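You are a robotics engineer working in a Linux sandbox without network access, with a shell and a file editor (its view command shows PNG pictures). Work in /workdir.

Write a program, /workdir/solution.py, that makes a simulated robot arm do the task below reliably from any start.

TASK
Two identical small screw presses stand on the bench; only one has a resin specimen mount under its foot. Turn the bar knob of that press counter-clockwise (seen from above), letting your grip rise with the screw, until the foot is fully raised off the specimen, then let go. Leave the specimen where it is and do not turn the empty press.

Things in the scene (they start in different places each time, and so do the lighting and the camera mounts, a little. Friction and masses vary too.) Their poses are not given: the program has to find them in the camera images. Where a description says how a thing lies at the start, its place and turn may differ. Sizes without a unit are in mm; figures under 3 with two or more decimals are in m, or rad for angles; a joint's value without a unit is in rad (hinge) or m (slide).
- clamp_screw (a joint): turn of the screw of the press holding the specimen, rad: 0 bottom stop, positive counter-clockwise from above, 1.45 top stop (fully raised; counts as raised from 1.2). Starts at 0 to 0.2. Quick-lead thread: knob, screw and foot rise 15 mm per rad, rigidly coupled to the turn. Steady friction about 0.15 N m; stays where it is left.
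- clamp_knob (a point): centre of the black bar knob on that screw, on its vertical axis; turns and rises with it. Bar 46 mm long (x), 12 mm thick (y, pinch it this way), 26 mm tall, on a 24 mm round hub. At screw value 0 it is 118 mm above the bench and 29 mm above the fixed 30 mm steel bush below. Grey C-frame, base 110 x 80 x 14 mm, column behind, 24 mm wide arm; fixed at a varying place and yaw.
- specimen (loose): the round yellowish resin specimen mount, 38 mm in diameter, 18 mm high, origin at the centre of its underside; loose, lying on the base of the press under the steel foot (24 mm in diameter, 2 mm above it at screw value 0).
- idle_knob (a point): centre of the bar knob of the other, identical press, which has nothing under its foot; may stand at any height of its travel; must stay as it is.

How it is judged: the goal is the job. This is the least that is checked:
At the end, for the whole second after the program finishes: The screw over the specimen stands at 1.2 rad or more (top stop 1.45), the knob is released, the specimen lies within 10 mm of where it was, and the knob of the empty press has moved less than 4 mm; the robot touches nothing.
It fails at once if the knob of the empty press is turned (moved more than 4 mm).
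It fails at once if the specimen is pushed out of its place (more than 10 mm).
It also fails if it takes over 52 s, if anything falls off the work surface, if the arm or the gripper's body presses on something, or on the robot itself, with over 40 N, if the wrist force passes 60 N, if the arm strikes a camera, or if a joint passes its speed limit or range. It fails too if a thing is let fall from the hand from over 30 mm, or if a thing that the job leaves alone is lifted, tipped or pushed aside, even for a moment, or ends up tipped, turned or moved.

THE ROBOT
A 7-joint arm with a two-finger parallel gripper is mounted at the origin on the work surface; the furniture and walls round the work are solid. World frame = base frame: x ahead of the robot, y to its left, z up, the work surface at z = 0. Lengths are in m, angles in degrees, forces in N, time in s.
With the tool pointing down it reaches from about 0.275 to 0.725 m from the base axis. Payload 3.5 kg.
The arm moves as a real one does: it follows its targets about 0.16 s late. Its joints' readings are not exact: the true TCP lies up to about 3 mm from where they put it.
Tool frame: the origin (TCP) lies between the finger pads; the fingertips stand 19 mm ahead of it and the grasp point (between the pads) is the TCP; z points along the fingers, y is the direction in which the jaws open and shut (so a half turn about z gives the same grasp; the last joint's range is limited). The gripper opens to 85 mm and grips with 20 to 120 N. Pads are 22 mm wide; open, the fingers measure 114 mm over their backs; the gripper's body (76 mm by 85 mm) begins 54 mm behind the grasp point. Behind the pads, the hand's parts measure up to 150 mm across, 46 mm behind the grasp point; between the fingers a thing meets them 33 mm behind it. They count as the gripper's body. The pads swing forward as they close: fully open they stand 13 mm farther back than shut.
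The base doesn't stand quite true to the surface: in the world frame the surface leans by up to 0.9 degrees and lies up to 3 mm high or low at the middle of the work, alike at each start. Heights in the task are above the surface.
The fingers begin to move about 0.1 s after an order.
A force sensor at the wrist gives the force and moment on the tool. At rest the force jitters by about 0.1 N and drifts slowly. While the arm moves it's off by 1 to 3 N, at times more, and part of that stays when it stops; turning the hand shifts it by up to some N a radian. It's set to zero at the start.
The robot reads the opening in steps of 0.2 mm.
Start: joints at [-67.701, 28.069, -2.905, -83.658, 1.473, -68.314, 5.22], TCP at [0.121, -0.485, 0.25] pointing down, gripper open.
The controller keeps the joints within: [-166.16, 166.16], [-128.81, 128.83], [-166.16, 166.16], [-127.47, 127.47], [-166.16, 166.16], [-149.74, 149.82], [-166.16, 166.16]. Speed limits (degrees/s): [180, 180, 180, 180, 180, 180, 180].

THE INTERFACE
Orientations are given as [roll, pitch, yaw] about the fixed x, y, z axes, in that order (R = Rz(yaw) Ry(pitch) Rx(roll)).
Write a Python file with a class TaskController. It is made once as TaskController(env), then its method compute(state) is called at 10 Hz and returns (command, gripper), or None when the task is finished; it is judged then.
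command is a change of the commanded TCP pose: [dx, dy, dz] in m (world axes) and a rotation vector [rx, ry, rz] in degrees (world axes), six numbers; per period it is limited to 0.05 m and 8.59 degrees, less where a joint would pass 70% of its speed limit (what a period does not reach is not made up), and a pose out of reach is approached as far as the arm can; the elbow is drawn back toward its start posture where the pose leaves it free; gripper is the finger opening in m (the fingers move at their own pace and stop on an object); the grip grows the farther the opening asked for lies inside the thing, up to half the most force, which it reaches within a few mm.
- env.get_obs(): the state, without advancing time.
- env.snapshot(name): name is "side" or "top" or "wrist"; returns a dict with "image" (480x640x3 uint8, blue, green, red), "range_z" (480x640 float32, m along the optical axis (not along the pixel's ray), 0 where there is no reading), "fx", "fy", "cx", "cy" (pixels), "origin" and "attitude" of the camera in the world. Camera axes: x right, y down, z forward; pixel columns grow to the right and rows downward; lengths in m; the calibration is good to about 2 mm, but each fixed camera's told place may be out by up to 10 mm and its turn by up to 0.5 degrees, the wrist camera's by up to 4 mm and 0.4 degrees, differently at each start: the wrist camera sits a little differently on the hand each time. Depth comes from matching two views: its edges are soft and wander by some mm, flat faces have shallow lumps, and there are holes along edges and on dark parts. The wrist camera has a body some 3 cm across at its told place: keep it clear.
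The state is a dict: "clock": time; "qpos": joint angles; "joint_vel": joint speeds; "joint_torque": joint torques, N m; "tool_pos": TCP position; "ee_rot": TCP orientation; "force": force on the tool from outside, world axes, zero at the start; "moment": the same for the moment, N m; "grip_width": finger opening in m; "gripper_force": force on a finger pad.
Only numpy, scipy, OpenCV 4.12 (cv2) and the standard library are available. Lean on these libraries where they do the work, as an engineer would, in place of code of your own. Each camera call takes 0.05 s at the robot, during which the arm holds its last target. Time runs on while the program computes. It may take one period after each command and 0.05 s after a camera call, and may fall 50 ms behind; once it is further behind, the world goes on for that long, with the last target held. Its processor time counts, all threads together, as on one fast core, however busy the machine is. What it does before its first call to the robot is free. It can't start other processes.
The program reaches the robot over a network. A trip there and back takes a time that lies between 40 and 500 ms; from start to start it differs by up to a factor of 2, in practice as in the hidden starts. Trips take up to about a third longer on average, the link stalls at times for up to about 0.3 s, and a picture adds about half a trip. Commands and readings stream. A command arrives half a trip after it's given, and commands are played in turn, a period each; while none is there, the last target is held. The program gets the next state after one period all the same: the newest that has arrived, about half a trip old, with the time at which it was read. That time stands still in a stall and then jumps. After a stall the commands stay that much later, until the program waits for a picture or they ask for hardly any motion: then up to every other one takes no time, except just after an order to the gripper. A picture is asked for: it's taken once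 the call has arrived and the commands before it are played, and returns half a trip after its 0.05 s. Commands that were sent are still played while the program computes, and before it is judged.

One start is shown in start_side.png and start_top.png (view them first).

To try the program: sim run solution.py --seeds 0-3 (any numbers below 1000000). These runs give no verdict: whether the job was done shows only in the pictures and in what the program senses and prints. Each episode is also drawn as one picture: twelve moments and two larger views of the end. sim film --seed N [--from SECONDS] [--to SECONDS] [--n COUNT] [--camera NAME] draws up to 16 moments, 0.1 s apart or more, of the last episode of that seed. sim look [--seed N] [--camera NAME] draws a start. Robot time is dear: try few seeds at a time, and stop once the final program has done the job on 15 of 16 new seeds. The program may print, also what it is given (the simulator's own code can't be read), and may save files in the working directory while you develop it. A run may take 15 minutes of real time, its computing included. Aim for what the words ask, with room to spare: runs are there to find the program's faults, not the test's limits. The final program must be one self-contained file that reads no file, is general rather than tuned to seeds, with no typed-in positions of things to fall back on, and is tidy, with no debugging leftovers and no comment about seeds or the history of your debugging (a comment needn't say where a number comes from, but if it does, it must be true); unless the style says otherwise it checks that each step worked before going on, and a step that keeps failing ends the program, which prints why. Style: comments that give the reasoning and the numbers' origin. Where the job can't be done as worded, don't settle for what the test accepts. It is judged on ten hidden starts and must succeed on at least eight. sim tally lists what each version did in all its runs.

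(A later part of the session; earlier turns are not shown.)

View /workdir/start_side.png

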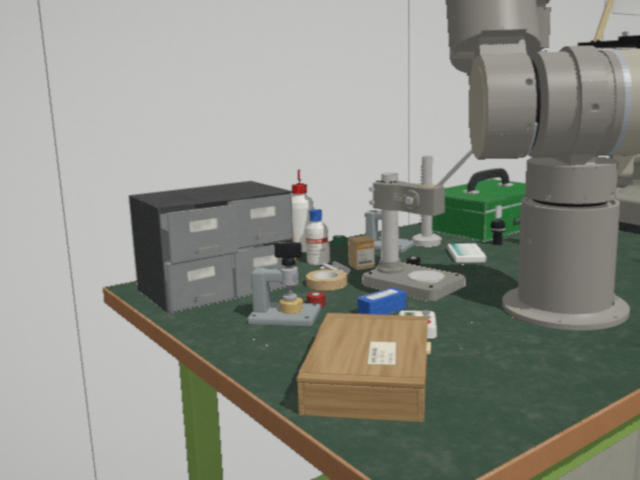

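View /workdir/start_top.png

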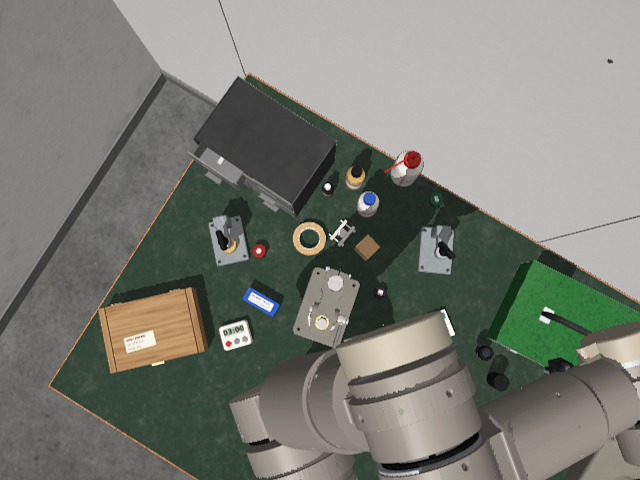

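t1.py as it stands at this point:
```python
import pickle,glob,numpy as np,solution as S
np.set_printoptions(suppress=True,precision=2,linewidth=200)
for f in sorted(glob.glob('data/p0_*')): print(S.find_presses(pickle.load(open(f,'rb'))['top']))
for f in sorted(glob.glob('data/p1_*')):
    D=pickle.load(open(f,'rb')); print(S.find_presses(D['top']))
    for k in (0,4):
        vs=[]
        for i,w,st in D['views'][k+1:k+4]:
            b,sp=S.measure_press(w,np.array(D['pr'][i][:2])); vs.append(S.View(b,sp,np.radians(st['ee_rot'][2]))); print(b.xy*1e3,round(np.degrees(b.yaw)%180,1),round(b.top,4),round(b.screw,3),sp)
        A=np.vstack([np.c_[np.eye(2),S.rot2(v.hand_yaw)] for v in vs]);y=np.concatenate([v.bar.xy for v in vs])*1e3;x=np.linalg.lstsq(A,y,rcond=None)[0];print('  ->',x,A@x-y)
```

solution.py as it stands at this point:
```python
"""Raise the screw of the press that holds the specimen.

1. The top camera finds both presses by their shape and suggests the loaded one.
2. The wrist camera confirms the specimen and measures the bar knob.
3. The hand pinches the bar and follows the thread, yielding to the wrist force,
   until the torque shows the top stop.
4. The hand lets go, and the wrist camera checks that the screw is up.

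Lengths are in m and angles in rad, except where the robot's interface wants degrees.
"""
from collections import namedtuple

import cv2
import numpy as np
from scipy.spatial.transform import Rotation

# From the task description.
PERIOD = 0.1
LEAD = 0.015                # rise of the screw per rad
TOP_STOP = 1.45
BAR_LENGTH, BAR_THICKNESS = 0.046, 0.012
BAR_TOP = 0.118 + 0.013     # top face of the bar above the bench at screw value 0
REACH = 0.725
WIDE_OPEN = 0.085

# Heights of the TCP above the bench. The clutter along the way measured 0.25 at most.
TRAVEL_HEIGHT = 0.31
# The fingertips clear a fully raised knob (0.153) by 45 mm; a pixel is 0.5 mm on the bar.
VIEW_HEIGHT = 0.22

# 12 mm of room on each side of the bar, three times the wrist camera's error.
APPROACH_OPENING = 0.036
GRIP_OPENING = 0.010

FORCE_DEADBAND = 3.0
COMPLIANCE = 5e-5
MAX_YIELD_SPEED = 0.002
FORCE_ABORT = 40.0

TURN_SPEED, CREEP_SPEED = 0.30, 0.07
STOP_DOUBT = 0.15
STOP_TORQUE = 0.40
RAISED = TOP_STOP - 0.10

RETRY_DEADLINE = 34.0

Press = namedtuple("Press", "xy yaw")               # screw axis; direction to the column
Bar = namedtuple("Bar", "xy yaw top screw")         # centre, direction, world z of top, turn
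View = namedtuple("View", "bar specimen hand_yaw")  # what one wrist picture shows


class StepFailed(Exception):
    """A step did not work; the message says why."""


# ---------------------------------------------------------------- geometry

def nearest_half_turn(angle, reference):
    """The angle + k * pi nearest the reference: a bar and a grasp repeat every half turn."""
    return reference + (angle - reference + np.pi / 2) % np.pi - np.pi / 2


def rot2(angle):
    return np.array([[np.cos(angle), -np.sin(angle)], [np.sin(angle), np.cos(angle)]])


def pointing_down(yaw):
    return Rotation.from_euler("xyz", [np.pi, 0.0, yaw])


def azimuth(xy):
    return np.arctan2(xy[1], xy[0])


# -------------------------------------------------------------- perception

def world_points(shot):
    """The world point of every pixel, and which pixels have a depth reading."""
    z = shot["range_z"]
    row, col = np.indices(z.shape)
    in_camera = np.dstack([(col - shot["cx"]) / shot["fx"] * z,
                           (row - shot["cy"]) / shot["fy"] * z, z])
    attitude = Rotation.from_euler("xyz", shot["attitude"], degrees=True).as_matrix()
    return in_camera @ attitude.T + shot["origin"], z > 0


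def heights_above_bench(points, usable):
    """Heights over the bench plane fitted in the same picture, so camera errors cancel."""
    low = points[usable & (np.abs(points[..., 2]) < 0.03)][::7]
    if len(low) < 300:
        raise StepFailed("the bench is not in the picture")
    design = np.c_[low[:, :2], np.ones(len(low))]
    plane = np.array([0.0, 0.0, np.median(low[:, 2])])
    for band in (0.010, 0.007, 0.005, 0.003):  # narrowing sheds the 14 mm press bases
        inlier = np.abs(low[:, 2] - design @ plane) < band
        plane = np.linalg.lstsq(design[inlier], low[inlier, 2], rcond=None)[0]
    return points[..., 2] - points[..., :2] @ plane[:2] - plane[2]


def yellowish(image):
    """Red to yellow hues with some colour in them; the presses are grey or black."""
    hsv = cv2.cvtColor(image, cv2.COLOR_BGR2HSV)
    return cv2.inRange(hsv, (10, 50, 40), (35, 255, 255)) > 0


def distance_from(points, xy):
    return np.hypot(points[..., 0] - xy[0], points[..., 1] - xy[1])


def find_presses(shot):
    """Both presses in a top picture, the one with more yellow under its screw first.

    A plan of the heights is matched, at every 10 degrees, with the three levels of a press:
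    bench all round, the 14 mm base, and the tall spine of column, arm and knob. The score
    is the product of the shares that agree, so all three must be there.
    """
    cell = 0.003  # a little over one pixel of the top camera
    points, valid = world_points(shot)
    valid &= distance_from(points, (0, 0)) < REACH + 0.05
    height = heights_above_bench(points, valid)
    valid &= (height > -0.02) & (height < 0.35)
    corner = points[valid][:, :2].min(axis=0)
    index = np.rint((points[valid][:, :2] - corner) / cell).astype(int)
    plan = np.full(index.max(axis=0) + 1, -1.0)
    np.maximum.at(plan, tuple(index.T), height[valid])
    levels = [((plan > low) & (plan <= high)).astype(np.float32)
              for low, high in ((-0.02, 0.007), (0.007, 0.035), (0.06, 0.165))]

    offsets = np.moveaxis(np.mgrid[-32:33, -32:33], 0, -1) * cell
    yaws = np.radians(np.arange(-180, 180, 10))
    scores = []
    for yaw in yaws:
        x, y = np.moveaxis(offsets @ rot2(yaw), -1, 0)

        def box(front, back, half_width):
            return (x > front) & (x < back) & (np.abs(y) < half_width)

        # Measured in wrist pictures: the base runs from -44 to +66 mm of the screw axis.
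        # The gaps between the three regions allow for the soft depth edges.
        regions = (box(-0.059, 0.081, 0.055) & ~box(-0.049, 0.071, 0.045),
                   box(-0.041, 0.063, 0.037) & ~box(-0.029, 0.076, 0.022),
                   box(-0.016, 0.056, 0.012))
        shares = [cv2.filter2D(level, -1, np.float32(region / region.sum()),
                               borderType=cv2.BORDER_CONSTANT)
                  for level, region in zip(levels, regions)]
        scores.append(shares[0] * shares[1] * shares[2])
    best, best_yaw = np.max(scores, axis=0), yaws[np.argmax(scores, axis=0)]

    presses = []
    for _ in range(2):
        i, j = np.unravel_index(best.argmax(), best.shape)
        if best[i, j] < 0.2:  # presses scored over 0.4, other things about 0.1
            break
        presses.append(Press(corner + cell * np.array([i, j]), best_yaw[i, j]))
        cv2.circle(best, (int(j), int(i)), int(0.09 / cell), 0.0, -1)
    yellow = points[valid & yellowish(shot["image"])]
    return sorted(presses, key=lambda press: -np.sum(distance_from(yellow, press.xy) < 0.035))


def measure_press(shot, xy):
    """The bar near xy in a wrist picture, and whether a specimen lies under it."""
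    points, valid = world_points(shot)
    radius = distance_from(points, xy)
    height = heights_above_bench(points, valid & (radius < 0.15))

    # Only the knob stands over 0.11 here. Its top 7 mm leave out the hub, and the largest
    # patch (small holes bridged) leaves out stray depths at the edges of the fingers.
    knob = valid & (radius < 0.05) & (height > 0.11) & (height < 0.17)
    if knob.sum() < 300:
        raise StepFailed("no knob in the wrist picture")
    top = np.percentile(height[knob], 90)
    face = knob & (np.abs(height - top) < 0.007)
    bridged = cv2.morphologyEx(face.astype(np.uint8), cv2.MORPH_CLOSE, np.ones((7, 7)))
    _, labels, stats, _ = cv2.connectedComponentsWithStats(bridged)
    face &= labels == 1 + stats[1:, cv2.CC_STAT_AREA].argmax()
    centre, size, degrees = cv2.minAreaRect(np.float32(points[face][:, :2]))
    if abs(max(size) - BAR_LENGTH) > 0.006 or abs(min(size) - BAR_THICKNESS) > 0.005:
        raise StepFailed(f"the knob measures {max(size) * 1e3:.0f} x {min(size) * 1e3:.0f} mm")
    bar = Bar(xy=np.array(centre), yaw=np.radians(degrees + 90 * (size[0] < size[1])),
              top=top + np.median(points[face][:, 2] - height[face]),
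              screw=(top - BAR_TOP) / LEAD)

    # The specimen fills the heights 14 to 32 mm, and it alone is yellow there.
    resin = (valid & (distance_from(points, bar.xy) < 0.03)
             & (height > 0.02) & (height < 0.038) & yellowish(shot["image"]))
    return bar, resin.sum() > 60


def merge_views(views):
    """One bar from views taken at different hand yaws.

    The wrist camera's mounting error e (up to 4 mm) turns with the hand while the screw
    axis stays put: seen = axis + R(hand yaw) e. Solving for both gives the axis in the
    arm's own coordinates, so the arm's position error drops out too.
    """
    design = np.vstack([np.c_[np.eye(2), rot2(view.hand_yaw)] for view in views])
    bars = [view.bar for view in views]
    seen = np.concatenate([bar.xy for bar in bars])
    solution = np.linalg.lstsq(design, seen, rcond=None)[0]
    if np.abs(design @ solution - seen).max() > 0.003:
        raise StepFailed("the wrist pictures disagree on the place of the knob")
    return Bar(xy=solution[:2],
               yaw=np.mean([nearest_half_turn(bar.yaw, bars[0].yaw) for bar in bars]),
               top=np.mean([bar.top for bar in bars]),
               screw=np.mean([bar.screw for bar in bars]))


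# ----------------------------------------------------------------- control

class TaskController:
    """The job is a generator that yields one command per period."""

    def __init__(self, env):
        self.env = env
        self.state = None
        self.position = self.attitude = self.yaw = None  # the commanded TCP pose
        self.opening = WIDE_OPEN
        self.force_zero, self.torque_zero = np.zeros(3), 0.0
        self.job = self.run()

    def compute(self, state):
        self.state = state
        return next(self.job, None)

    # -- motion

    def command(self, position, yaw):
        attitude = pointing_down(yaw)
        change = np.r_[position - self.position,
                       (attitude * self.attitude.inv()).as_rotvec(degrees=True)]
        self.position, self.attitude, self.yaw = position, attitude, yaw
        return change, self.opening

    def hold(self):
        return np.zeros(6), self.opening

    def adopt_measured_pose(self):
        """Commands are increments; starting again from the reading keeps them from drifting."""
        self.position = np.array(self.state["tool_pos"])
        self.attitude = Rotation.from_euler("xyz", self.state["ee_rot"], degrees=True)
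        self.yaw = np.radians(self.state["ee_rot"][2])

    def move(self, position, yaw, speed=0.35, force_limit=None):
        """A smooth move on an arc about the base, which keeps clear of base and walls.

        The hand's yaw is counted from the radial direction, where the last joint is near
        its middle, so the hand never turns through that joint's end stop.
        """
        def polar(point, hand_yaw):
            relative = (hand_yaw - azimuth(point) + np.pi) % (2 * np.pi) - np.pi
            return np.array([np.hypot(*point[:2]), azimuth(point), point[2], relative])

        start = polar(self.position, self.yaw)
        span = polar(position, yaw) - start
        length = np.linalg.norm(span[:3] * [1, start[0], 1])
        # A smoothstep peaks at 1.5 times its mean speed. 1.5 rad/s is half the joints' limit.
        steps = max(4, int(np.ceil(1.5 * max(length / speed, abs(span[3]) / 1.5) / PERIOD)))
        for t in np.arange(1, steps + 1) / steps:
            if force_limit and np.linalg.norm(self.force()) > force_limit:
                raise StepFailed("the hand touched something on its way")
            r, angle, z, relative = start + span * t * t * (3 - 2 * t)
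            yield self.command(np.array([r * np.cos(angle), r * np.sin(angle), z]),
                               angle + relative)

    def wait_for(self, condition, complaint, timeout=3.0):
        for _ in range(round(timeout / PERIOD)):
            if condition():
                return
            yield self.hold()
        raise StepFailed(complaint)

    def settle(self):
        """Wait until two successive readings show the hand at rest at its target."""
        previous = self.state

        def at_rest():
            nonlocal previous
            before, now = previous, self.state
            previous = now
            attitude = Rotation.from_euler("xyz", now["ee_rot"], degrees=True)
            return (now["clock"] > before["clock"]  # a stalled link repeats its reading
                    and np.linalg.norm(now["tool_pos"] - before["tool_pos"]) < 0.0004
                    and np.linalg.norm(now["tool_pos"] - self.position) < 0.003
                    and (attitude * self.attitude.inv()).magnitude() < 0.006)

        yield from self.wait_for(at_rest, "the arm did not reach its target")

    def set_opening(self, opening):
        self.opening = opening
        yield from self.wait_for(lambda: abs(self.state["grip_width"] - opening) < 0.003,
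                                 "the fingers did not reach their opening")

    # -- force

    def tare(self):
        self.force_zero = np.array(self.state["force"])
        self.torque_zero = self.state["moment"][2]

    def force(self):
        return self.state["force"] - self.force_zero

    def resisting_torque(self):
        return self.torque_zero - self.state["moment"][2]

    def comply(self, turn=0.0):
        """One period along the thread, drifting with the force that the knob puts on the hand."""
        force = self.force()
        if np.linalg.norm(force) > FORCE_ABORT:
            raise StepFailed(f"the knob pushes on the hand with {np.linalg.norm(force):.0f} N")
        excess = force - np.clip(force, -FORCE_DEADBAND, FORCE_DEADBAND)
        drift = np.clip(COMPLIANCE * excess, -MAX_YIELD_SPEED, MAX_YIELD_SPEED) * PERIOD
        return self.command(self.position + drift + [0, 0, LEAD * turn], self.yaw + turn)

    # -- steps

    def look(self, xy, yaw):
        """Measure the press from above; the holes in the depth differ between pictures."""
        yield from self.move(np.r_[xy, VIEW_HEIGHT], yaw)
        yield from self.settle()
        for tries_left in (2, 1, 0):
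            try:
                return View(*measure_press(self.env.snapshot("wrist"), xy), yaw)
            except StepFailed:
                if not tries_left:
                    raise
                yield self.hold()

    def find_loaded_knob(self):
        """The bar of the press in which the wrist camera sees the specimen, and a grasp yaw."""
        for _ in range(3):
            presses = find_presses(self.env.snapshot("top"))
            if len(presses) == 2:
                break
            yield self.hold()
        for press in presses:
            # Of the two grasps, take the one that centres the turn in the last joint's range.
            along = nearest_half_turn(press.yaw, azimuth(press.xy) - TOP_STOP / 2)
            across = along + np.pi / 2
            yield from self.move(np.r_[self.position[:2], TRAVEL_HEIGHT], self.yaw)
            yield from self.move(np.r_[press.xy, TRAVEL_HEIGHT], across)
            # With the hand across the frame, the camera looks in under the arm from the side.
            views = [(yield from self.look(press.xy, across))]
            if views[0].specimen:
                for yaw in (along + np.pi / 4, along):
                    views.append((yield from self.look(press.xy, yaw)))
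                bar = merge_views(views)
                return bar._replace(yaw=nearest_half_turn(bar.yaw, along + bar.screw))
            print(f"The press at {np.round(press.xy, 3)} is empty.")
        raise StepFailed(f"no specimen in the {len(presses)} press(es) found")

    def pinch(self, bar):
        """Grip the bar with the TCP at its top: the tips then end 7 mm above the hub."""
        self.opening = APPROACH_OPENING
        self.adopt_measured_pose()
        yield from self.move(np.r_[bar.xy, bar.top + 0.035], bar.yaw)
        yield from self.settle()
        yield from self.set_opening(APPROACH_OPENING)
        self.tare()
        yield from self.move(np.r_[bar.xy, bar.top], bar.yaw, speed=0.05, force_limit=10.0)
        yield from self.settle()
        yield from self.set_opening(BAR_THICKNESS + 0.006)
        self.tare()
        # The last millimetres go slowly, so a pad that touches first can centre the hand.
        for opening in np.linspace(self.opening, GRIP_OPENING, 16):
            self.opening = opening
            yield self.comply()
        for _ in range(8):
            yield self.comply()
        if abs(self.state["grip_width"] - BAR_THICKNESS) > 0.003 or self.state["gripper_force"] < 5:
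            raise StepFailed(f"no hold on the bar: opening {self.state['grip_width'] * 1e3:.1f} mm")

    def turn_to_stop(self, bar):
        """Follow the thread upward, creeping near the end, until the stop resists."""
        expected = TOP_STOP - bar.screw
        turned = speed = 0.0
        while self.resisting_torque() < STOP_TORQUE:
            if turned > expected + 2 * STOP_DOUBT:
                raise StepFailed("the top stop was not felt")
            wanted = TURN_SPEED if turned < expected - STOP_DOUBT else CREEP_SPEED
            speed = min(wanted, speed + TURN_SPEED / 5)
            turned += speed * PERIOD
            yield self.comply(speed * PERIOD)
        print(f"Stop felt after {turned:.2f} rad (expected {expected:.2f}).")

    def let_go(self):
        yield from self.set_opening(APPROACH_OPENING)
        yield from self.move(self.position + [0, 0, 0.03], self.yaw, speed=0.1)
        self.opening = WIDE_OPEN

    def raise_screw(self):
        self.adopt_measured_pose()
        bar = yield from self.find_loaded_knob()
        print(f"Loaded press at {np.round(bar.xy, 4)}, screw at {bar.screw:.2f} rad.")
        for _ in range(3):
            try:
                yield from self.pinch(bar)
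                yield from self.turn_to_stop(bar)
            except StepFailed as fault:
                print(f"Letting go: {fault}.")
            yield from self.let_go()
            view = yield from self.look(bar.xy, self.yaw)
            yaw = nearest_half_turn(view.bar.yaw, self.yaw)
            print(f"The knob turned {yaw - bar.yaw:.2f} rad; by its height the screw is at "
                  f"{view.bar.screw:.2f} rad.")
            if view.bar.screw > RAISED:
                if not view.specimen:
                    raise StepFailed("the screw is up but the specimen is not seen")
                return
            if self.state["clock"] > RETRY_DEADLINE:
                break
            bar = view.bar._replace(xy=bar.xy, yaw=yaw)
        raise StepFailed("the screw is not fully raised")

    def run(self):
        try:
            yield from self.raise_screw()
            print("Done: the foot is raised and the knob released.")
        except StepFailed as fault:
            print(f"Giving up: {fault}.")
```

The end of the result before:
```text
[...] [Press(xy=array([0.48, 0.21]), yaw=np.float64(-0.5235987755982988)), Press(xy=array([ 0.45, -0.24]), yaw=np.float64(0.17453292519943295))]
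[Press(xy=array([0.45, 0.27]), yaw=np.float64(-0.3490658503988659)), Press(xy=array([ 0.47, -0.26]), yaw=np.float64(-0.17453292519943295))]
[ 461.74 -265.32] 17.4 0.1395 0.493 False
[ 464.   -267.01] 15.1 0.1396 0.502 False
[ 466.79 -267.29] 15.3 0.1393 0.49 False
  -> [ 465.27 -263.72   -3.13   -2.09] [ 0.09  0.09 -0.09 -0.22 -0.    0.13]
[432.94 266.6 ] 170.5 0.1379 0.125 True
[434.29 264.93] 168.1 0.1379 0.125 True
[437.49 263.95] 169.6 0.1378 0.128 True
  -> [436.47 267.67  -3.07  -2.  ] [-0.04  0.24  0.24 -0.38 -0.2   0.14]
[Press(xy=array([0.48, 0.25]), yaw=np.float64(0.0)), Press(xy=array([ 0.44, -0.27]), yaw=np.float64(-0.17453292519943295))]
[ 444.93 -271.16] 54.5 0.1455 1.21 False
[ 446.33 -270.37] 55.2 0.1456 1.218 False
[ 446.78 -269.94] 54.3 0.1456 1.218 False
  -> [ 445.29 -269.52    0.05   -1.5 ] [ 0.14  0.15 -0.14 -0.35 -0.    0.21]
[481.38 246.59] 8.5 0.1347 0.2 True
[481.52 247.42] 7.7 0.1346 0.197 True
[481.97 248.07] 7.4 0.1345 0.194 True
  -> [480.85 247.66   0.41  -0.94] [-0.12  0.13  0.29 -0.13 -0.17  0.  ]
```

```bash
cd /workdir; cat > tail.py <<'E'

import pickle
_Base=TaskController
class _Env:
    def __init__(s,env): s.e=env; s.shots=[]
    def snapshot(s,n):
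        r=s.e.snapshot(n); s.shots.append((n,r)); return r
class TaskController(_Base):
    def __init__(s,env):
        super().__init__(_Env(env)); s.log=[]
    def compute(s,st):
        r=super().compute(st)
        g=s.job; names=[]
        while g is not None and getattr(g,'gi_frame',None): names.append(g.gi_code.co_name); g=g.gi_yieldfrom
        s.log.append(dict(st=st,p=s.position,yaw=s.yaw,o=s.opening,f=s.force(),m=s.resisting_torque(),ph='/'.join(names[2:])))
        if r is None: pickle.dump(dict(log=s.log,shots=s.env.shots),open(f'/workdir/data/r_{int(abs(s.env.shots[0][1]["origin"][0])*1e6)}.pkl','wb'))
        return r
E
cat > show.py <<'E'
import pickle,sys,glob,os,numpy as np
f=sorted(glob.glob('data/r_*'),key=os.path.getmtime)[-int(sys.argv[1])]; L=pickle.load(open(f,'rb'))['log'];print(f)
last=None
for l in L:
    s=l['st']
    if l['ph']==last and not (l['ph'] in('pinch','turn_to_stop','let_go/set_opening/wait_for')): continue
    last=l['ph']; c,n=np.cos(l['yaw']),np.sin(l['yaw']); F=l['f']; e=(l['p']-s['tool_pos'])*1e3
    print(f"{s['clock']:5.2f} {l['ph'][-28:]:28s} p={l['p'][0]*1e3:.2f} {l['p'][1]*1e3:.2f} {l['p'][2]*1e3:.2f} e={e[0]:.2f} {e[1]:.2f} {e[2]:.2f} yaw={np.degrees(l['yaw']):.1f}/{s['ee_rot'][2]:.1f} o={l['o']*1e3:.1f}/{s['grip_width']*1e3:.1f} g={s['gripper_force']:.0f} F={F[0]*c+F[1]*n:.1f} {-F[0]*n+F[1]*c:.1f} {F[2]:.1f} M={l['m']:.3f}")
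E
cat solution.py tail.py > dev.py; sim run dev.py --seeds 4; python3 show.py 1
```

```text
seed 4: ran (20.25 s, 0.24 s of it while the program computed)
  peaks (forces smoothed over 0.04 s; joint_speed as a share of its limit): {'wrist_N': 2.38, 'joint_speed': 0.4}
  printed:
    Loaded press at [0.4809 0.2481], screw at 0.19 rad.
    Letting go: the arm did not reach its target.
    Giving up: the arm did not reach its target.
seed 4 drawn, picture: /workdir/pics/film_7_4.png
1 run
data/r_302930.pkl
 0.00 find_loaded_knob/move        p=121.96 -484.95 259.37 e=0.00 0.00 9.38 yaw=-76.0/-76.0 o=85.0/85.4 g=0 F=0.0 0.0 0.0 M=-0.008
 4.76 find_loaded_knob/look/move   p=479.62 253.95 295.94 e=-12.65 33.13 -14.52 yaw=90.0/83.9 o=85.0/85.0 g=0 F=0.2 -1.6 0.6 M=-0.014
 5.16 ed_knob/look/settle/wait_for p=479.62 253.95 220.00 e=0.38 2.15 -89.70 yaw=90.0/89.6 o=85.0/85.0 g=0 F=0.7 -0.8 0.8 M=-0.015
 5.96 find_loaded_knob/look/move   p=479.62 253.95 220.00 e=1.10 0.29 -0.92 yaw=88.1/89.9 o=85.0/85.0 g=0 F=0.8 -1.0 0.2 M=-0.012
 7.17 ed_knob/look/settle/wait_for p=479.62 253.95 220.00 e=1.26 0.06 -0.13 yaw=45.0/63.3 o=85.0/85.0 g=0 F=0.6 -0.7 -0.1 M=-0.013
 7.67 find_loaded_knob/look/move   p=479.62 253.95 220.00 e=1.35 -0.03 -0.13 yaw=43.1/45.1 o=85.0/85.0 g=0 F=1.0 -0.6 0.1 M=-0.017
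 8.79 ed_knob/look/settle/wait_for p=479.62 253.95 220.00 e=1.32 0.15 -0.09 yaw=0.0/15.5 o=85.0/85.0 g=0 F=1.0 0.1 0.2 M=-0.006
 9.21 pinch/move                   p=478.76 252.99 212.09 e=0.40 -0.91 -7.90 yaw=1.5/0.3 o=36.0/85.0 g=0 F=0.8 -0.1 0.6 M=-0.001
 9.92 pinch/settle/wait_for        p=480.91 248.05 169.44 e=0.52 -5.24 -42.36 yaw=8.1/1.8 o=36.0/65.8 g=0 F=0.8 -0.8 1.7 M=-0.008
10.70 pinch/move                   p=480.91 248.05 168.62 e=0.02 0.16 -0.84 yaw=8.1/7.8 o=36.0/36.1 g=0 F=0.0 0.0 0.0 M=0.000
11.82 pinch/settle/wait_for        p=480.91 248.05 134.44 e=0.04 0.20 -7.40 yaw=8.1/7.8 o=36.0/36.1 g=0 F=-0.2 -0.0 -0.0 M=-0.010
14.78 let_go/move                  p=480.91 248.05 137.56 e=-0.02 0.19 2.83 yaw=8.1/7.8 o=36.0/36.1 g=0 F=-0.0 -0.0 -0.1 M=-0.010
15.30 look/move                    p=480.91 248.05 173.12 e=1.54 1.17 32.59 yaw=8.1/7.8 o=85.0/36.1 g=0 F=0.2 0.3 -1.0 M=-0.011
15.72 look/settle/wait_for         p=480.91 248.05 220.00 e=0.97 0.67 49.76 yaw=8.1/7.8 o=85.0/50.5 g=0 F=-0.3 -0.6 -1.2 M=-0.006
18.69                              p=480.91 248.05 220.00 e=0.09 0.26 -0.30 yaw=8.1/7.8 o=85.0/85.0 g=0 F=0.0 -0.2 0.0 M=-0.013
```

```bash
cd /workdir; python3 - <<'E'
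s=open('solution.py').read()
a=s.index("        previous = self.state\n"); b=s.index('        yield from self.wait_for(at_rest')
s=s[:a]+'''        previous = self.state

        def at_rest():
            nonlocal previous
            before, now = previous, self.state
            previous = now
            return (now["clock"] > before["clock"]  # a stalled link repeats its reading
                    and np.linalg.norm(now["tool_pos"] - before["tool_pos"]) < 0.0004
                    and (attitude_of(now) * attitude_of(before).inv()).magnitude() < 0.004
                    and np.linalg.norm(now["tool_pos"] - self.position) < 0.004
                    and (attitude_of(now) * self.attitude.inv()).magnitude() < 0.02)

'''+s[b:]
s=s.replace('''def azimuth(xy):''','''def attitude_of(state):
    return Rotation.from_euler("xyz", state["ee_rot"], degrees=True)


def azimuth(xy):''')
s=s.replace('''Rotation.from_euler("xyz", self.state["ee_rot"], degrees=True)''','attitude_of(self.state)')
s=s.replace('''        self.opening = APPROACH_OPENING
        self.adopt_measured_pose()
''','''        self.opening = APPROACH_OPENING
        yield from self.settle()
        self.adopt_measured_pose()
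''')
open('solution.py','w').write(s)
E
cat solution.py tail.py > dev.py; sim run dev.py --seeds 4; python3 show.py 1
```

```text
seed 4: ran (26.65 s, 0.36 s of it while the program computed)
  peaks (forces smoothed over 0.04 s; joint_speed as a share of its limit): {'wrist_N': 14.79, 'joint_speed': 0.39}
  printed:
    Loaded press at [0.4806 0.248 ], screw at 0.19 rad.
    Stop felt after 1.32 rad (expected 1.26).
    The knob turned 1.30 rad; by its height the screw is at 1.48 rad.
    Done: the foot is raised and the knob released.
seed 4 drawn, picture: /workdir/pics/film_8_4.png
1 run
data/r_302930.pkl
 0.00 find_loaded_knob/move        p=121.96 -484.95 259.37 e=0.00 0.00 9.38 yaw=-76.0/-76.0 o=85.0/85.4 g=0 F=0.0 0.0 0.0 M=-0.008
 4.88 find_loaded_knob/look/move   p=479.62 253.95 295.94 e=-10.80 29.54 -14.65 yaw=90.0/84.6 o=85.0/85.0 g=0 F=1.3 -1.1 0.4 M=-0.013
 5.26 ed_knob/look/settle/wait_for p=479.62 253.95 220.00 e=0.46 2.19 -89.71 yaw=90.0/89.6 o=85.0/85.0 g=0 F=0.0 -1.0 0.9 M=-0.007
 6.08 find_loaded_knob/look/move   p=479.62 253.95 220.00 e=1.13 0.29 -0.83 yaw=88.1/89.9 o=85.0/85.0 g=0 F=0.6 -1.1 0.1 M=-0.015
 7.26 ed_knob/look/settle/wait_for p=479.62 253.95 220.00 e=1.23 0.11 -0.11 yaw=45.0/63.4 o=85.0/85.0 g=0 F=1.1 -0.3 0.3 M=-0.010
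 7.88 find_loaded_knob/look/move   p=479.62 253.95 220.00 e=1.24 0.16 -0.28 yaw=43.1/45.0 o=85.0/85.0 g=0 F=1.0 -0.8 -0.1 M=-0.011
 9.00 ed_knob/look/settle/wait_for p=479.62 253.95 220.00 e=1.36 0.10 -0.09 yaw=0.0/15.7 o=85.0/85.0 g=0 F=1.3 -0.3 -0.4 M=-0.008
 9.90 pinch/settle/wait_for        p=479.62 253.95 220.00 e=1.37 0.19 -0.28 yaw=0.0/-0.1 o=36.0/85.0 g=0 F=0.4 -0.5 -0.2 M=-0.008
10.32 pinch/move                   p=478.71 252.81 212.38 e=0.36 -0.89 -7.94 yaw=1.4/-0.1 o=36.0/85.0 g=0 F=0.7 -0.2 -0.1 M=-0.013
10.70 pinch/settle/wait_for        p=480.63 247.99 169.48 e=0.64 -5.62 -44.88 yaw=9.2/1.6 o=36.0/53.6 g=0 F=0.8 -0.5 1.3 M=-0.002
11.41 pinch/move                   p=480.63 247.99 168.67 e=-0.26 -0.26 -1.49 yaw=9.2/9.3 o=36.0/36.1 g=0 F=0.0 0.0 0.0 M=0.000
12.49 pinch/settle/wait_for        p=480.63 247.99 134.48 e=-0.01 0.13 -8.06 yaw=9.2/9.3 o=36.0/36.1 g=0 F=-0.1 -0.6 -0.3 M=-0.015
13.01 pinch/set_opening/wait_for   p=480.63 247.99 134.48 e=-0.04 -0.13 -0.08 yaw=9.2/9.3 o=18.0/36.1 g=0 F=0.2 -0.3 0.3 M=-0.004
13.52 pinch                        p=480.63 247.99 134.48 e=0.08 0.03 0.31 yaw=9.2/9.3 o=18.0/18.0 g=0 F=0.0 0.0 0.0 M=0.000
13.60 pinch                        p=480.63 247.99 134.48 e=0.09 0.05 0.36 yaw=9.2/9.3 o=17.5/18.0 g=0 F=-0.2 0.2 0.1 M=0.006
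13.72 pinch                        p=480.63 247.99 134.48 e=0.11 0.07 0.43 yaw=9.2/9.3 o=16.9/18.0 g=0 F=-0.2 0.1 0.1 M=0.001
13.81 pinch                        p=480.63 247.99 134.48 e=0.13 0.09 0.49 yaw=9.2/9.3 o=16.4/18.0 g=0 F=-0.1 0.0 -0.2 M=0.002
13.89 pinch                        p=480.63 247.99 134.48 e=0.14 0.10 0.53 yaw=9.2/9.3 o=15.9/18.0 g=0 F=0.2 0.1 0.1 M=-0.002
14.03 pinch                        p=480.63 247.99 134.48 e=0.16 0.12 0.61 yaw=9.2/9.3 o=15.3/17.1 g=0 F=-0.1 0.1 -0.0 M=0.008
14.11 pinch                        p=480.63 247.99 134.48 e=0.18 0.12 0.63 yaw=9.2/9.3 o=14.8/16.7 g=0 F=0.1 0.1 -0.4 M=-0.001
14.21 pinch                        p=480.63 247.99 134.48 e=0.05 0.05 0.29 yaw=9.2/9.3 o=14.3/16.2 g=0 F=-0.1 0.1 0.3 M=-0.012
14.32 pinch                        p=480.63 247.99 134.48 e=-0.01 0.01 0.10 yaw=9.2/9.3 o=13.7/15.6 g=0 F=0.1 0.3 -0.3 M=-0.005
14.42 pinch                        p=480.63 247.99 134.48 e=-0.01 0.00 0.08 yaw=9.2/9.3 o=13.2/14.9 g=0 F=0.1 0.3 -0.1 M=0.001
14.53 pinch                        p=480.63 247.99 134.48 e=-0.01 0.00 0.06 yaw=9.2/9.3 o=12.7/14.4 g=0 F=0.0 0.2 -0.2 M=-0.001
14.59 pinch                        p=480.63 247.99 134.48 e=-0.02 -0.00 0.05 yaw=9.2/9.3 o=12.1/14.3 g=0 F=-0.2 0.1 -0.3 M=0.005
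14.72 pinch                        p=480.63 247.99 134.48 e=-0.02 -0.00 0.04 yaw=9.2/9.3 o=11.6/13.4 g=0 F=0.1 0.1 -0.2 M=-0.001
14.78 pinch                        p=480.63 247.99 134.48 e=-0.02 -0.01 0.04 yaw=9.2/9.3 o=11.1/13.3 g=0 F=0.0 0.1 -0.1 M=0.003
14.92 pinch                        p=480.63 247.99 134.48 e=-0.00 -0.11 0.04 yaw=9.2/9.2 o=10.5/12.5 g=1 F=0.1 0.5 0.1 M=0.006
15.00 pinch                        p=480.63 247.99 134.48 e=0.00 -0.16 0.02 yaw=9.2/9.2 o=10.0/12.3 g=5 F=-0.1 0.4 -0.1 M=0.085
15.12 pinch                        p=480.63 247.99 134.49 e=-0.01 -0.15 -0.07 yaw=9.2/9.2 o=10.0/11.6 g=23 F=-1.1 0.9 4.2 M=0.250
15.22 pinch                        p=480.63 247.99 134.50 e=-0.04 -0.16 -0.16 yaw=9.2/9.2 o=10.0/11.3 g=35 F=-1.8 0.8 4.3 M=0.251
15.30 pinch                        p=480.63 247.99 134.50 e=-0.05 -0.18 -0.17 yaw=9.2/9.2 o=10.0/11.3 g=37 F=-1.6 1.0 4.0 M=0.207
15.42 pinch                        p=480.63 247.99 134.51 e=-0.04 -0.16 -0.19 yaw=9.2/9.2 o=10.0/11.0 g=50 F=-1.8 0.9 5.9 M=0.220
15.53 pinch                        p=480.63 247.99 134.53 e=-0.05 -0.16 -0.17 yaw=9.2/9.2 o=10.0/11.0 g=50 F=-1.9 1.1 6.4 M=0.249
15.60 pinch                        p=480.63 247.99 134.55 e=-0.06 -0.16 -0.14 yaw=9.2/9.2 o=10.0/11.0 g=50 F=-2.2 1.3 6.8 M=0.252
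15.72 pinch                        p=480.63 247.99 134.57 e=-0.07 -0.16 -0.12 yaw=9.2/9.2 o=10.0/11.0 g=50 F=-2.3 1.1 7.1 M=0.259
15.82 pinch                        p=480.63 247.99 134.58 e=-0.06 -0.16 -0.13 yaw=9.2/9.2 o=10.0/11.0 g=50 F=-2.0 1.0 4.7 M=0.252
15.93 turn_to_stop                 p=480.63 247.99 134.68 e=-0.06 -0.16 -0.03 yaw=9.6/9.2 o=10.0/11.0 g=50 F=-1.9 0.9 5.1 M=0.236
15.98 turn_to_stop                 p=480.63 247.99 134.87 e=-0.04 -0.15 0.16 yaw=10.3/9.2 o=10.0/11.0 g=50 F=-1.4 1.3 5.4 M=0.258
16.12 turn_to_stop                 p=480.63 247.99 135.15 e=-0.04 -0.15 0.44 yaw=11.3/9.2 o=10.0/11.0 g=50 F=-1.3 1.2 5.1 M=0.252
16.23 turn_to_stop                 p=480.63 247.99 135.52 e=-0.04 -0.15 0.81 yaw=12.7/9.2 o=10.0/11.0 g=50 F=-1.6 1.6 4.9 M=0.253
16.32 turn_to_stop                 p=480.63 247.99 135.98 e=-0.05 -0.15 1.23 yaw=14.4/9.4 o=10.0/11.0 g=50 F=-1.8 1.6 5.4 M=0.260
16.41 turn_to_stop                 p=480.63 247.99 136.45 e=-0.04 -0.14 1.61 yaw=16.1/9.7 o=10.0/11.0 g=50 F=-1.6 1.8 5.6 M=0.260
16.50 turn_to_stop                 p=480.63 247.99 136.91 e=-0.05 -0.14 1.90 yaw=17.8/10.4 o=10.0/11.0 g=50 F=-1.5 1.9 5.8 M=0.269
16.62 turn_to_stop                 p=480.63 247.99 137.38 e=-0.06 -0.14 2.02 yaw=19.6/11.7 o=10.0/11.0 g=50 F=-1.5 1.0 5.8 M=0.268
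16.72 turn_to_stop                 p=480.63 247.99 137.84 e=-0.08 -0.14 2.15 yaw=21.3/13.0 o=10.0/11.0 g=50 F=-2.1 1.9 5.5 M=0.270
16.81 turn_to_stop                 p=480.63 247.99 138.30 e=-0.09 -0.15 2.24 yaw=23.0/14.5 o=10.0/11.0 g=50 F=-2.8 1.9 6.1 M=0.265
16.89 turn_to_stop                 p=480.62 247.99 138.77 e=-0.11 -0.15 2.34 yaw=24.7/15.9 o=10.0/11.0 g=50 F=-3.0 1.9 6.0 M=0.277
17.01 turn_to_stop                 p=480.62 247.99 139.23 e=-0.13 -0.15 2.30 yaw=26.4/17.9 o=10.0/11.0 g=50 F=-3.3 1.9 6.4 M=0.287
17.11 turn_to_stop                 p=480.62 247.99 139.70 e=-0.12 -0.14 2.31 yaw=28.2/19.6 o=10.0/11.0 g=50 F=-3.2 2.1 5.6 M=0.267
17.22 turn_to_stop                 p=480.61 247.99 140.16 e=-0.12 -0.14 2.29 yaw=29.9/21.5 o=10.0/11.0 g=50 F=-2.9 2.2 5.8 M=0.265
17.32 turn_to_stop                 p=480.61 247.99 140.63 e=-0.12 -0.13 2.31 yaw=31.6/23.2 o=10.0/11.0 g=50 F=-2.7 2.6 5.7 M=0.260
17.42 turn_to_stop                 p=480.61 247.99 141.08 e=-0.12 -0.13 2.32 yaw=33.3/24.9 o=10.0/11.0 g=50 F=-2.6 2.1 4.9 M=0.250
17.52 turn_to_stop                 p=480.61 247.99 141.54 e=-0.11 -0.12 2.29 yaw=35.0/26.8 o=10.0/11.0 g=50 F=-2.3 3.0 4.3 M=0.244
17.60 turn_to_stop                 p=480.61 247.99 142.00 e=-0.10 -0.12 2.40 yaw=36.7/28.1 o=10.0/11.0 g=50 F=-1.9 2.1 4.0 M=0.237
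17.73 turn_to_stop                 p=480.61 247.99 142.45 e=-0.10 -0.10 2.27 yaw=38.5/30.3 o=10.0/11.0 g=50 F=-1.3 2.5 3.3 M=0.231
17.82 turn_to_stop                 p=480.61 247.99 142.90 e=-0.09 -0.10 2.31 yaw=40.2/31.9 o=10.0/11.0 g=49 F=-1.5 2.3 3.0 M=0.216
17.93 turn_to_stop                 p=480.61 247.99 143.35 e=-0.08 -0.09 2.27 yaw=41.9/33.8 o=10.0/11.0 g=49 F=-0.8 2.8 2.4 M=0.216
18.02 turn_to_stop                 p=480.61 247.99 143.80 e=-0.07 -0.08 2.30 yaw=43.6/35.3 o=10.0/11.0 g=49 F=-0.3 2.6 1.7 M=0.202
18.12 turn_to_stop                 p=480.61 247.99 144.25 e=-0.07 -0.07 2.26 yaw=45.3/37.2 o=10.0/11.0 g=49 F=0.0 2.2 1.3 M=0.189
18.22 turn_to_stop                 p=480.61 247.99 144.70 e=-0.06 -0.06 2.30 yaw=47.1/38.8 o=10.0/11.0 g=49 F=-0.3 1.9 0.2 M=0.192
18.32 turn_to_stop                 p=480.61 247.99 145.15 e=-0.06 -0.06 2.26 yaw=48.8/40.6 o=10.0/11.0 g=49 F=-0.0 2.3 -0.1 M=0.175
18.43 turn_to_stop                 p=480.61 247.99 145.60 e=-0.05 -0.05 2.25 yaw=50.5/42.4 o=10.0/11.0 g=49 F=0.4 2.3 -0.3 M=0.170
18.50 turn_to_stop                 p=480.61 247.99 146.05 e=-0.05 -0.05 2.36 yaw=52.2/43.7 o=10.0/11.0 g=49 F=0.4 2.3 -0.8 M=0.163
18.58 turn_to_stop                 p=480.61 247.99 146.50 e=-0.05 -0.04 2.44 yaw=53.9/45.1 o=10.0/11.0 g=49 F=0.5 2.2 -1.3 M=0.156
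18.69 turn_to_stop                 p=480.61 247.99 146.95 e=-0.04 -0.04 2.40 yaw=55.7/47.0 o=10.0/11.0 g=49 F=0.8 2.3 -1.4 M=0.168
18.82 turn_to_stop                 p=480.61 247.99 147.40 e=-0.04 -0.03 2.25 yaw=57.4/49.2 o=10.0/11.0 g=49 F=1.0 1.6 -3.0 M=0.151
18.92 turn_to_stop                 p=480.61 247.99 147.85 e=-0.03 -0.03 2.28 yaw=59.1/50.8 o=10.0/11.0 g=49 F=1.1 1.7 -2.8 M=0.148
19.02 turn_to_stop                 p=480.61 247.99 148.30 e=-0.03 -0.02 2.28 yaw=60.8/52.5 o=10.0/11.0 g=49 F=1.4 1.5 -3.1 M=0.133
19.12 turn_to_stop                 p=480.61 247.99 148.74 e=-0.03 -0.02 2.24 yaw=62.5/54.4 o=10.0/11.0 g=49 F=1.5 1.4 -3.7 M=0.135
19.23 turn_to_stop                 p=480.61 247.99 149.19 e=-0.03 -0.02 2.24 yaw=64.3/56.1 o=10.0/11.0 g=49 F=1.7 1.4 -3.8 M=0.118
19.32 turn_to_stop                 p=480.61 247.99 149.63 e=-0.03 -0.02 2.26 yaw=66.0/57.7 o=10.0/11.0 g=49 F=1.8 0.7 -4.1 M=0.125
19.43 turn_to_stop                 p=480.61 247.99 150.08 e=-0.03 -0.01 2.22 yaw=67.7/59.6 o=10.0/11.0 g=49 F=1.7 1.4 -4.8 M=0.119
19.52 turn_to_stop                 p=480.61 247.99 150.51 e=-0.02 -0.01 2.21 yaw=69.4/61.3 o=10.0/11.0 g=49 F=1.8 1.0 -5.1 M=0.109
19.61 turn_to_stop                 p=480.61 247.99 150.95 e=-0.02 -0.01 2.27 yaw=71.1/62.7 o=10.0/11.0 g=49 F=2.0 0.7 -5.1 M=0.099
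19.72 turn_to_stop                 p=480.61 247.99 151.39 e=-0.02 -0.01 2.22 yaw=72.8/64.6 o=10.0/11.0 g=49 F=1.9 1.1 -5.6 M=0.105
19.82 turn_to_stop                 p=480.61 247.99 151.48 e=-0.02 -0.01 1.86 yaw=73.2/66.3 o=10.0/11.0 g=49 F=2.5 0.9 -5.7 M=0.103
19.92 turn_to_stop                 p=480.61 247.99 151.57 e=-0.03 -0.01 1.50 yaw=73.6/68.0 o=10.0/11.0 g=49 F=2.1 0.5 -5.6 M=0.095
20.02 turn_to_stop                 p=480.61 247.99 151.66 e=-0.03 -0.01 1.14 yaw=74.0/69.7 o=10.0/11.0 g=49 F=2.3 0.2 -6.3 M=0.093
20.12 turn_to_stop                 p=480.61 247.99 151.75 e=-0.03 -0.01 0.78 yaw=74.5/71.4 o=10.0/11.0 g=49 F=2.6 0.6 -6.3 M=0.091
20.20 turn_to_stop                 p=480.61 247.99 151.85 e=-0.01 -0.01 0.62 yaw=74.9/72.4 o=10.0/11.0 g=49 F=2.5 -0.1 -5.3 M=0.096
20.32 turn_to_stop                 p=480.61 248.00 151.95 e=-0.00 0.11 0.51 yaw=75.3/73.4 o=10.0/11.0 g=49 F=4.2 0.6 -3.4 M=0.126
20.40 turn_to_stop                 p=480.61 248.01 152.03 e=0.06 0.12 0.44 yaw=75.7/73.7 o=10.0/11.0 g=49 F=4.9 -0.8 -8.1 M=0.057
20.50 turn_to_stop                 p=480.61 248.01 152.07 e=0.12 0.13 0.28 yaw=76.1/74.2 o=10.0/11.0 g=48 F=4.9 -2.1 -14.9 M=-0.035
20.62 turn_to_stop                 p=480.61 248.02 152.13 e=0.07 0.12 0.23 yaw=76.5/74.6 o=10.0/11.0 g=48 F=4.8 -1.6 -12.9 M=-0.006
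20.70 turn_to_stop                 p=480.61 248.03 152.19 e=0.05 0.12 0.22 yaw=76.9/74.9 o=10.0/11.0 g=48 F=4.7 -1.2 -12.4 M=-0.005
20.81 turn_to_stop                 p=480.61 248.03 152.25 e=0.03 0.12 0.19 yaw=77.3/75.3 o=10.0/11.0 g=48 F=4.2 -0.7 -11.2 M=0.019
20.91 turn_to_stop                 p=480.61 248.03 152.32 e=0.01 0.11 0.17 yaw=77.7/75.7 o=10.0/11.0 g=49 F=3.8 -0.6 -10.0 M=0.029
21.00 turn_to_stop                 p=480.61 248.04 152.40 e=-0.01 0.11 0.16 yaw=78.1/76.0 o=10.0/11.0 g=49 F=3.7 -0.3 -9.0 M=0.046
21.12 turn_to_stop                 p=480.61 248.04 152.48 e=-0.03 0.11 0.13 yaw=78.5/76.5 o=10.0/11.0 g=49 F=3.6 0.5 -7.2 M=0.073
21.19 turn_to_stop                 p=480.61 248.04 152.57 e=-0.05 0.11 0.16 yaw=78.9/76.8 o=10.0/11.0 g=49 F=3.5 0.7 -6.4 M=0.075
21.32 turn_to_stop                 p=480.61 248.04 152.67 e=-0.07 0.10 0.14 yaw=79.3/77.3 o=10.0/11.0 g=49 F=3.0 0.8 -4.3 M=0.096
21.38 turn_to_stop                 p=480.61 248.04 152.77 e=-0.08 0.10 0.19 yaw=79.7/77.6 o=10.0/11.0 g=50 F=3.0 0.9 -3.5 M=0.126
21.52 turn_to_stop                 p=480.61 248.04 152.87 e=-0.10 0.10 0.17 yaw=80.1/78.1 o=10.0/11.0 g=50 F=2.7 1.6 -1.7 M=0.147
21.60 turn_to_stop                 p=480.61 248.04 152.98 e=-0.12 0.10 0.20 yaw=80.5/78.4 o=10.0/11.0 g=50 F=2.2 2.0 -0.5 M=0.164
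21.71 turn_to_stop                 p=480.61 248.04 153.08 e=-0.13 0.09 0.21 yaw=80.9/78.9 o=10.0/11.0 g=50 F=2.3 1.9 0.8 M=0.184
21.82 turn_to_stop                 p=480.61 248.04 153.19 e=-0.14 0.09 0.22 yaw=81.3/79.3 o=10.0/11.0 g=51 F=2.2 2.3 2.0 M=0.202
21.93 turn_to_stop                 p=480.61 248.04 153.30 e=-0.15 0.08 0.23 yaw=81.7/79.7 o=10.0/11.0 g=51 F=2.1 2.7 3.3 M=0.229
22.02 turn_to_stop                 p=480.61 248.04 153.41 e=-0.16 0.08 0.25 yaw=82.1/80.1 o=10.0/11.0 g=51 F=2.2 2.6 4.3 M=0.236
22.12 turn_to_stop                 p=480.61 248.04 153.52 e=-0.17 0.08 0.27 yaw=82.5/80.5 o=10.0/11.0 g=51 F=1.9 2.6 4.8 M=0.252
22.22 turn_to_stop                 p=480.61 248.04 153.64 e=-0.18 0.07 0.29 yaw=82.9/80.9 o=10.0/11.0 g=51 F=2.0 2.4 5.3 M=0.257
22.32 turn_to_stop                 p=480.61 248.04 153.75 e=-0.18 0.08 0.29 yaw=83.3/81.4 o=10.0/11.0 g=51 F=1.8 2.7 5.4 M=0.263
22.38 turn_to_stop                 p=480.61 248.04 153.87 e=-0.18 0.08 0.35 yaw=83.7/81.6 o=10.0/11.0 g=51 F=1.7 2.0 5.5 M=0.263
22.52 turn_to_stop                 p=480.61 248.04 153.99 e=-0.18 0.08 0.33 yaw=84.1/82.1 o=10.0/11.0 g=51 F=1.9 2.4 5.2 M=0.261
22.62 turn_to_stop                 p=480.61 248.04 154.10 e=-0.18 0.08 0.34 yaw=84.5/82.5 o=10.0/11.0 g=51 F=2.0 2.7 5.3 M=0.259
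22.71 turn_to_stop                 p=480.61 248.04 154.22 e=-0.16 0.08 0.39 yaw=84.9/82.8 o=10.0/11.0 g=51 F=1.6 2.1 4.5 M=0.357
22.82 let_go/set_opening/wait_for  p=480.61 248.04 154.22 e=-0.14 0.09 0.38 yaw=84.9/83.2 o=36.0/11.0 g=53 F=1.8 2.4 3.5 M=0.593
22.92 let_go/set_opening/wait_for  p=480.61 248.04 154.22 e=-0.12 0.09 0.37 yaw=84.9/83.6 o=36.0/11.0 g=55 F=2.0 1.6 2.9 M=0.746
23.02 let_go/set_opening/wait_for  p=480.61 248.04 154.22 e=-0.09 0.10 0.35 yaw=84.9/84.0 o=36.0/11.0 g=57 F=2.5 0.8 1.6 M=0.917
23.12 let_go/set_opening/wait_for  p=480.61 248.04 154.22 e=-0.06 0.10 0.32 yaw=84.9/84.4 o=36.0/11.0 g=60 F=2.4 0.5 -0.0 M=1.067
23.20 let_go/set_opening/wait_for  p=480.61 248.04 154.22 e=0.27 0.43 0.57 yaw=84.9/85.1 o=36.0/16.9 g=0 F=0.7 -0.3 -0.6 M=-0.011
23.31 let_go/move                  p=480.61 248.04 157.34 e=0.04 0.39 3.32 yaw=84.9/85.1 o=36.0/33.1 g=0 F=1.0 -0.2 -0.1 M=0.000
23.82 look/move                    p=480.61 248.04 189.81 e=1.06 0.58 32.30 yaw=84.9/84.9 o=85.0/36.1 g=0 F=0.5 -0.3 -1.0 M=-0.006
24.22 look/settle/wait_for         p=480.63 247.99 220.00 e=0.19 0.02 34.69 yaw=84.9/84.9 o=85.0/44.3 g=0 F=0.9 -0.1 -0.6 M=-0.012
24.91                              p=480.63 247.99 220.00 e=0.01 -0.39 -0.19 yaw=84.9/84.9 o=85.0/85.0 g=0 F=0.5 0.0 -0.3 M=-0.004
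```

```bash
cd /workdir; python3 - <<'E'
s=open('solution.py').read()
def rep(a,b):
    global s
    assert s.count(a)==1,a
    s=s.replace(a,b)
a=s.index("GRIP_OPENING = "); b=s.index("Press = namedtuple")
s=s[:a]+'''# 2 mm inside the bar gave 50 N on a pad: about 1 N m across the 22 mm pads.
GRIP_OPENING = 0.010

# Yielding to the knob. The sensor is off by up to 3 N while the arm moves. Held on the knob,
# the arm measured roughly 40 N/mm, so this gain relaxes a load in about 1 s, which is
# stable with up to 0.8 s of delay in the link and the arm.
FORCE_DEADBAND = 3.0
COMPLIANCE = 2.5e-5         # m/s per N
MAX_YIELD_SPEED = 0.002
FORCE_ABORT = 40.0          # two thirds of what the wrist may take

# The stop is felt about 0.5 s late, so creeping into it overruns by only 2 degrees.
TURN_SPEED, CREEP_SPEED = 0.30, 0.06
STOP_DOUBT = 0.15           # 2.3 mm of knob height; the camera reads that to about 0.5 mm
STOP_TORQUE = 0.40          # well over the 0.15 N m of friction, well under what the grip holds
RAISED = TOP_STOP - 0.10    # the stop, less three times that reading error

RETRY_DEADLINE = 34.0       # another grasp, turn and look takes up to 17 of the 52 s

'''+s[b:]
a=s.index("    # Only the knob stands over"); b=s.index("    centre, size, degrees")
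s=s[:a]+'''    # Of a press, only the knob stands over 0.11; a bottle next to it may do so too.
    tall = valid & (radius < 0.07) & (height > 0.11) & (height < 0.17)
    knobs = patches(tall)
    if not knobs:
        raise StepFailed("no knob in the wrist picture")
    knob = min(knobs, key=lambda patch: radius[patch].mean())
    # The top 7 mm give the bar's outline without the hub or the smear down its sides.
    top = np.percentile(height[knob], 90)
    faces = patches(knob & (np.abs(height - top) < 0.007))
    if not faces:
        raise StepFailed("the knob shows no top face")
    face = max(faces, key=np.count_nonzero)
'''+s[b:]
rep('''def find_presses(shot):''','''def patches(mask):
    """The mask's connected parts, small holes bridged; the bar covers over 1500 pixels."""
    bridged = cv2.morphologyEx(mask.astype(np.uint8), cv2.MORPH_CLOSE, np.ones((7, 7)))
    count, labels, stats, _ = cv2.connectedComponentsWithStats(bridged)
    return [mask & (labels == k) for k in range(1, count) if stats[k, cv2.CC_STAT_AREA] > 400]


def find_presses(shot):''')
rep('''        return self.torque_zero - self.state["moment"][2]
''','''        """The screw's resistance, less the part that a vertical load causes through the thread."""
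        return self.torque_zero - self.state["moment"][2] - LEAD * self.force()[2]
''')
rep("self.look(press.xy, yaw)","self.look(views[0].bar.xy, yaw)")
open('solution.py','w').write(s)
E
python3 t1.py | grep -e '->'; cat solution.py tail.py > dev.py; sim run dev.py --seeds 0-3,5-8
```

```text
  -> [ 465.27 -263.72   -3.13   -2.1 ] [ 0.09  0.09 -0.09 -0.21  0.    0.12]
  -> [436.47 267.67  -3.07  -2.  ] [-0.04  0.24  0.24 -0.38 -0.2   0.14]
  -> [ 445.29 -269.52    0.05   -1.5 ] [ 0.14  0.15 -0.14 -0.35 -0.    0.21]
  -> [480.82 247.6    0.46  -0.89] [-0.1   0.11  0.26 -0.12 -0.15  0.01]
seed 0: ran (28.81 s, 0.29 s of it while the program computed)
  peaks (forces smoothed over 0.04 s; joint_speed as a share of its limit): {'wrist_N': 16.1, 'joint_speed': 0.38}
  printed:
    Loaded press at [0.4724 0.2079], screw at 0.05 rad.
    Stop felt after 1.50 rad (expected 1.40).
    The knob turned 1.50 rad; by its height the screw is at 1.49 rad.
    Done: the foot is raised and the knob released.
seed 1: ran (24.57 s, 0.84 s of it while the program computed)
  peaks (forces smoothed over 0.04 s; joint_speed as a share of its limit): {'wrist_N': 11.26, 'joint_speed': 0.4}
  printed:
    Loaded press at [ 0.3596 -0.2453], screw at 0.20 rad.
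    Stop felt after 1.31 rad (expected 1.25).
    The knob turned 1.28 rad; by its height the screw is at 1.49 rad.
    Done: the foot is raised and the knob released.
seed 2: ran (27.22 s, 0.46 s of it while the program computed)
  peaks (forces smoothed over 0.04 s; joint_speed as a share of its limit): {'wrist_N': 12.49, 'joint_speed': 0.4}
  printed:
    Loaded press at [0.4367 0.2679], screw at 0.12 rad.
    Stop felt after 1.36 rad (expected 1.33).
    The knob turned 1.31 rad; by its height the screw is at 1.43 rad.
    Done: the foot is raised and the knob released.
seed 3: ran (26.4 s, 0.67 s of it while the program computed)
  peaks (forces smoothed over 0.04 s; joint_speed as a share of its limit): {'wrist_N': 17.49, 'joint_speed': 0.4}
  printed:
    Loaded press at [ 0.424  -0.3113], screw at 0.14 rad.
    Stop felt after 1.37 rad (expected 1.31).
    The knob turned 1.35 rad; by its height the screw is at 1.47 rad.
    Done: the foot is raised and the knob released.
seed 5: ran (8.47 s, 0.36 s of it while the program computed)
  peaks (forces smoothed over 0.04 s; joint_speed as a share of its limit): {'wrist_N': 2.02, 'joint_speed': 0.36}
  printed:
    Giving up: the arm did not reach its target.
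seed 6: ran (25.38 s, 0.4 s of it while the program computed)
  peaks (forces smoothed over 0.04 s; joint_speed as a share of its limit): {'wrist_N': 11.75, 'joint_speed': 0.39}
  printed:
    Loaded press at [ 0.3729 -0.3718], screw at 0.13 rad.
    Stop felt after 1.39 rad (expected 1.32).
    The knob turned 1.39 rad; by its height the screw is at 1.50 rad.
    Done: the foot is raised and the knob released.
seed 7: ran (7.68 s, 0.52 s of it while the program computed)
  peaks (forces smoothed over 0.04 s; joint_speed as a share of its limit): {'wrist_N': 2.11, 'joint_speed': 0.28}
  printed:
    Giving up: the arm did not reach its target.
seed 8: ran (27.7 s, 0.48 s of it while the program computed)
  peaks (forces smoothed over 0.04 s; joint_speed as a share of its limit): {'wrist_N': 10.39, 'joint_speed': 0.4}
  printed:
    Loaded press at [0.4268 0.2537], screw at 0.12 rad.
    Stop felt after 1.42 rad (expected 1.33).
    The knob turned 1.41 rad; by its height the screw is at 1.47 rad.
    Done: the foot is raised and the knob released.
seed 0 drawn, picture: /workdir/pics/film_16_0.png
seed 1 drawn, picture: /workdir/pics/film_16_1.png
seed 2 drawn, picture: /workdir/pics/film_16_2.png
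seed 3 drawn, picture: /workdir/pics/film_16_3.png
seed 5 drawn, picture: /workdir/pics/film_16_5.png
seed 6 drawn, picture: /workdir/pics/film_16_6.png
seed 7 drawn, picture: /workdir/pics/film_16_7.png
seed 8 drawn, picture: /workdir/pics/film_16_8.png
8 run
```

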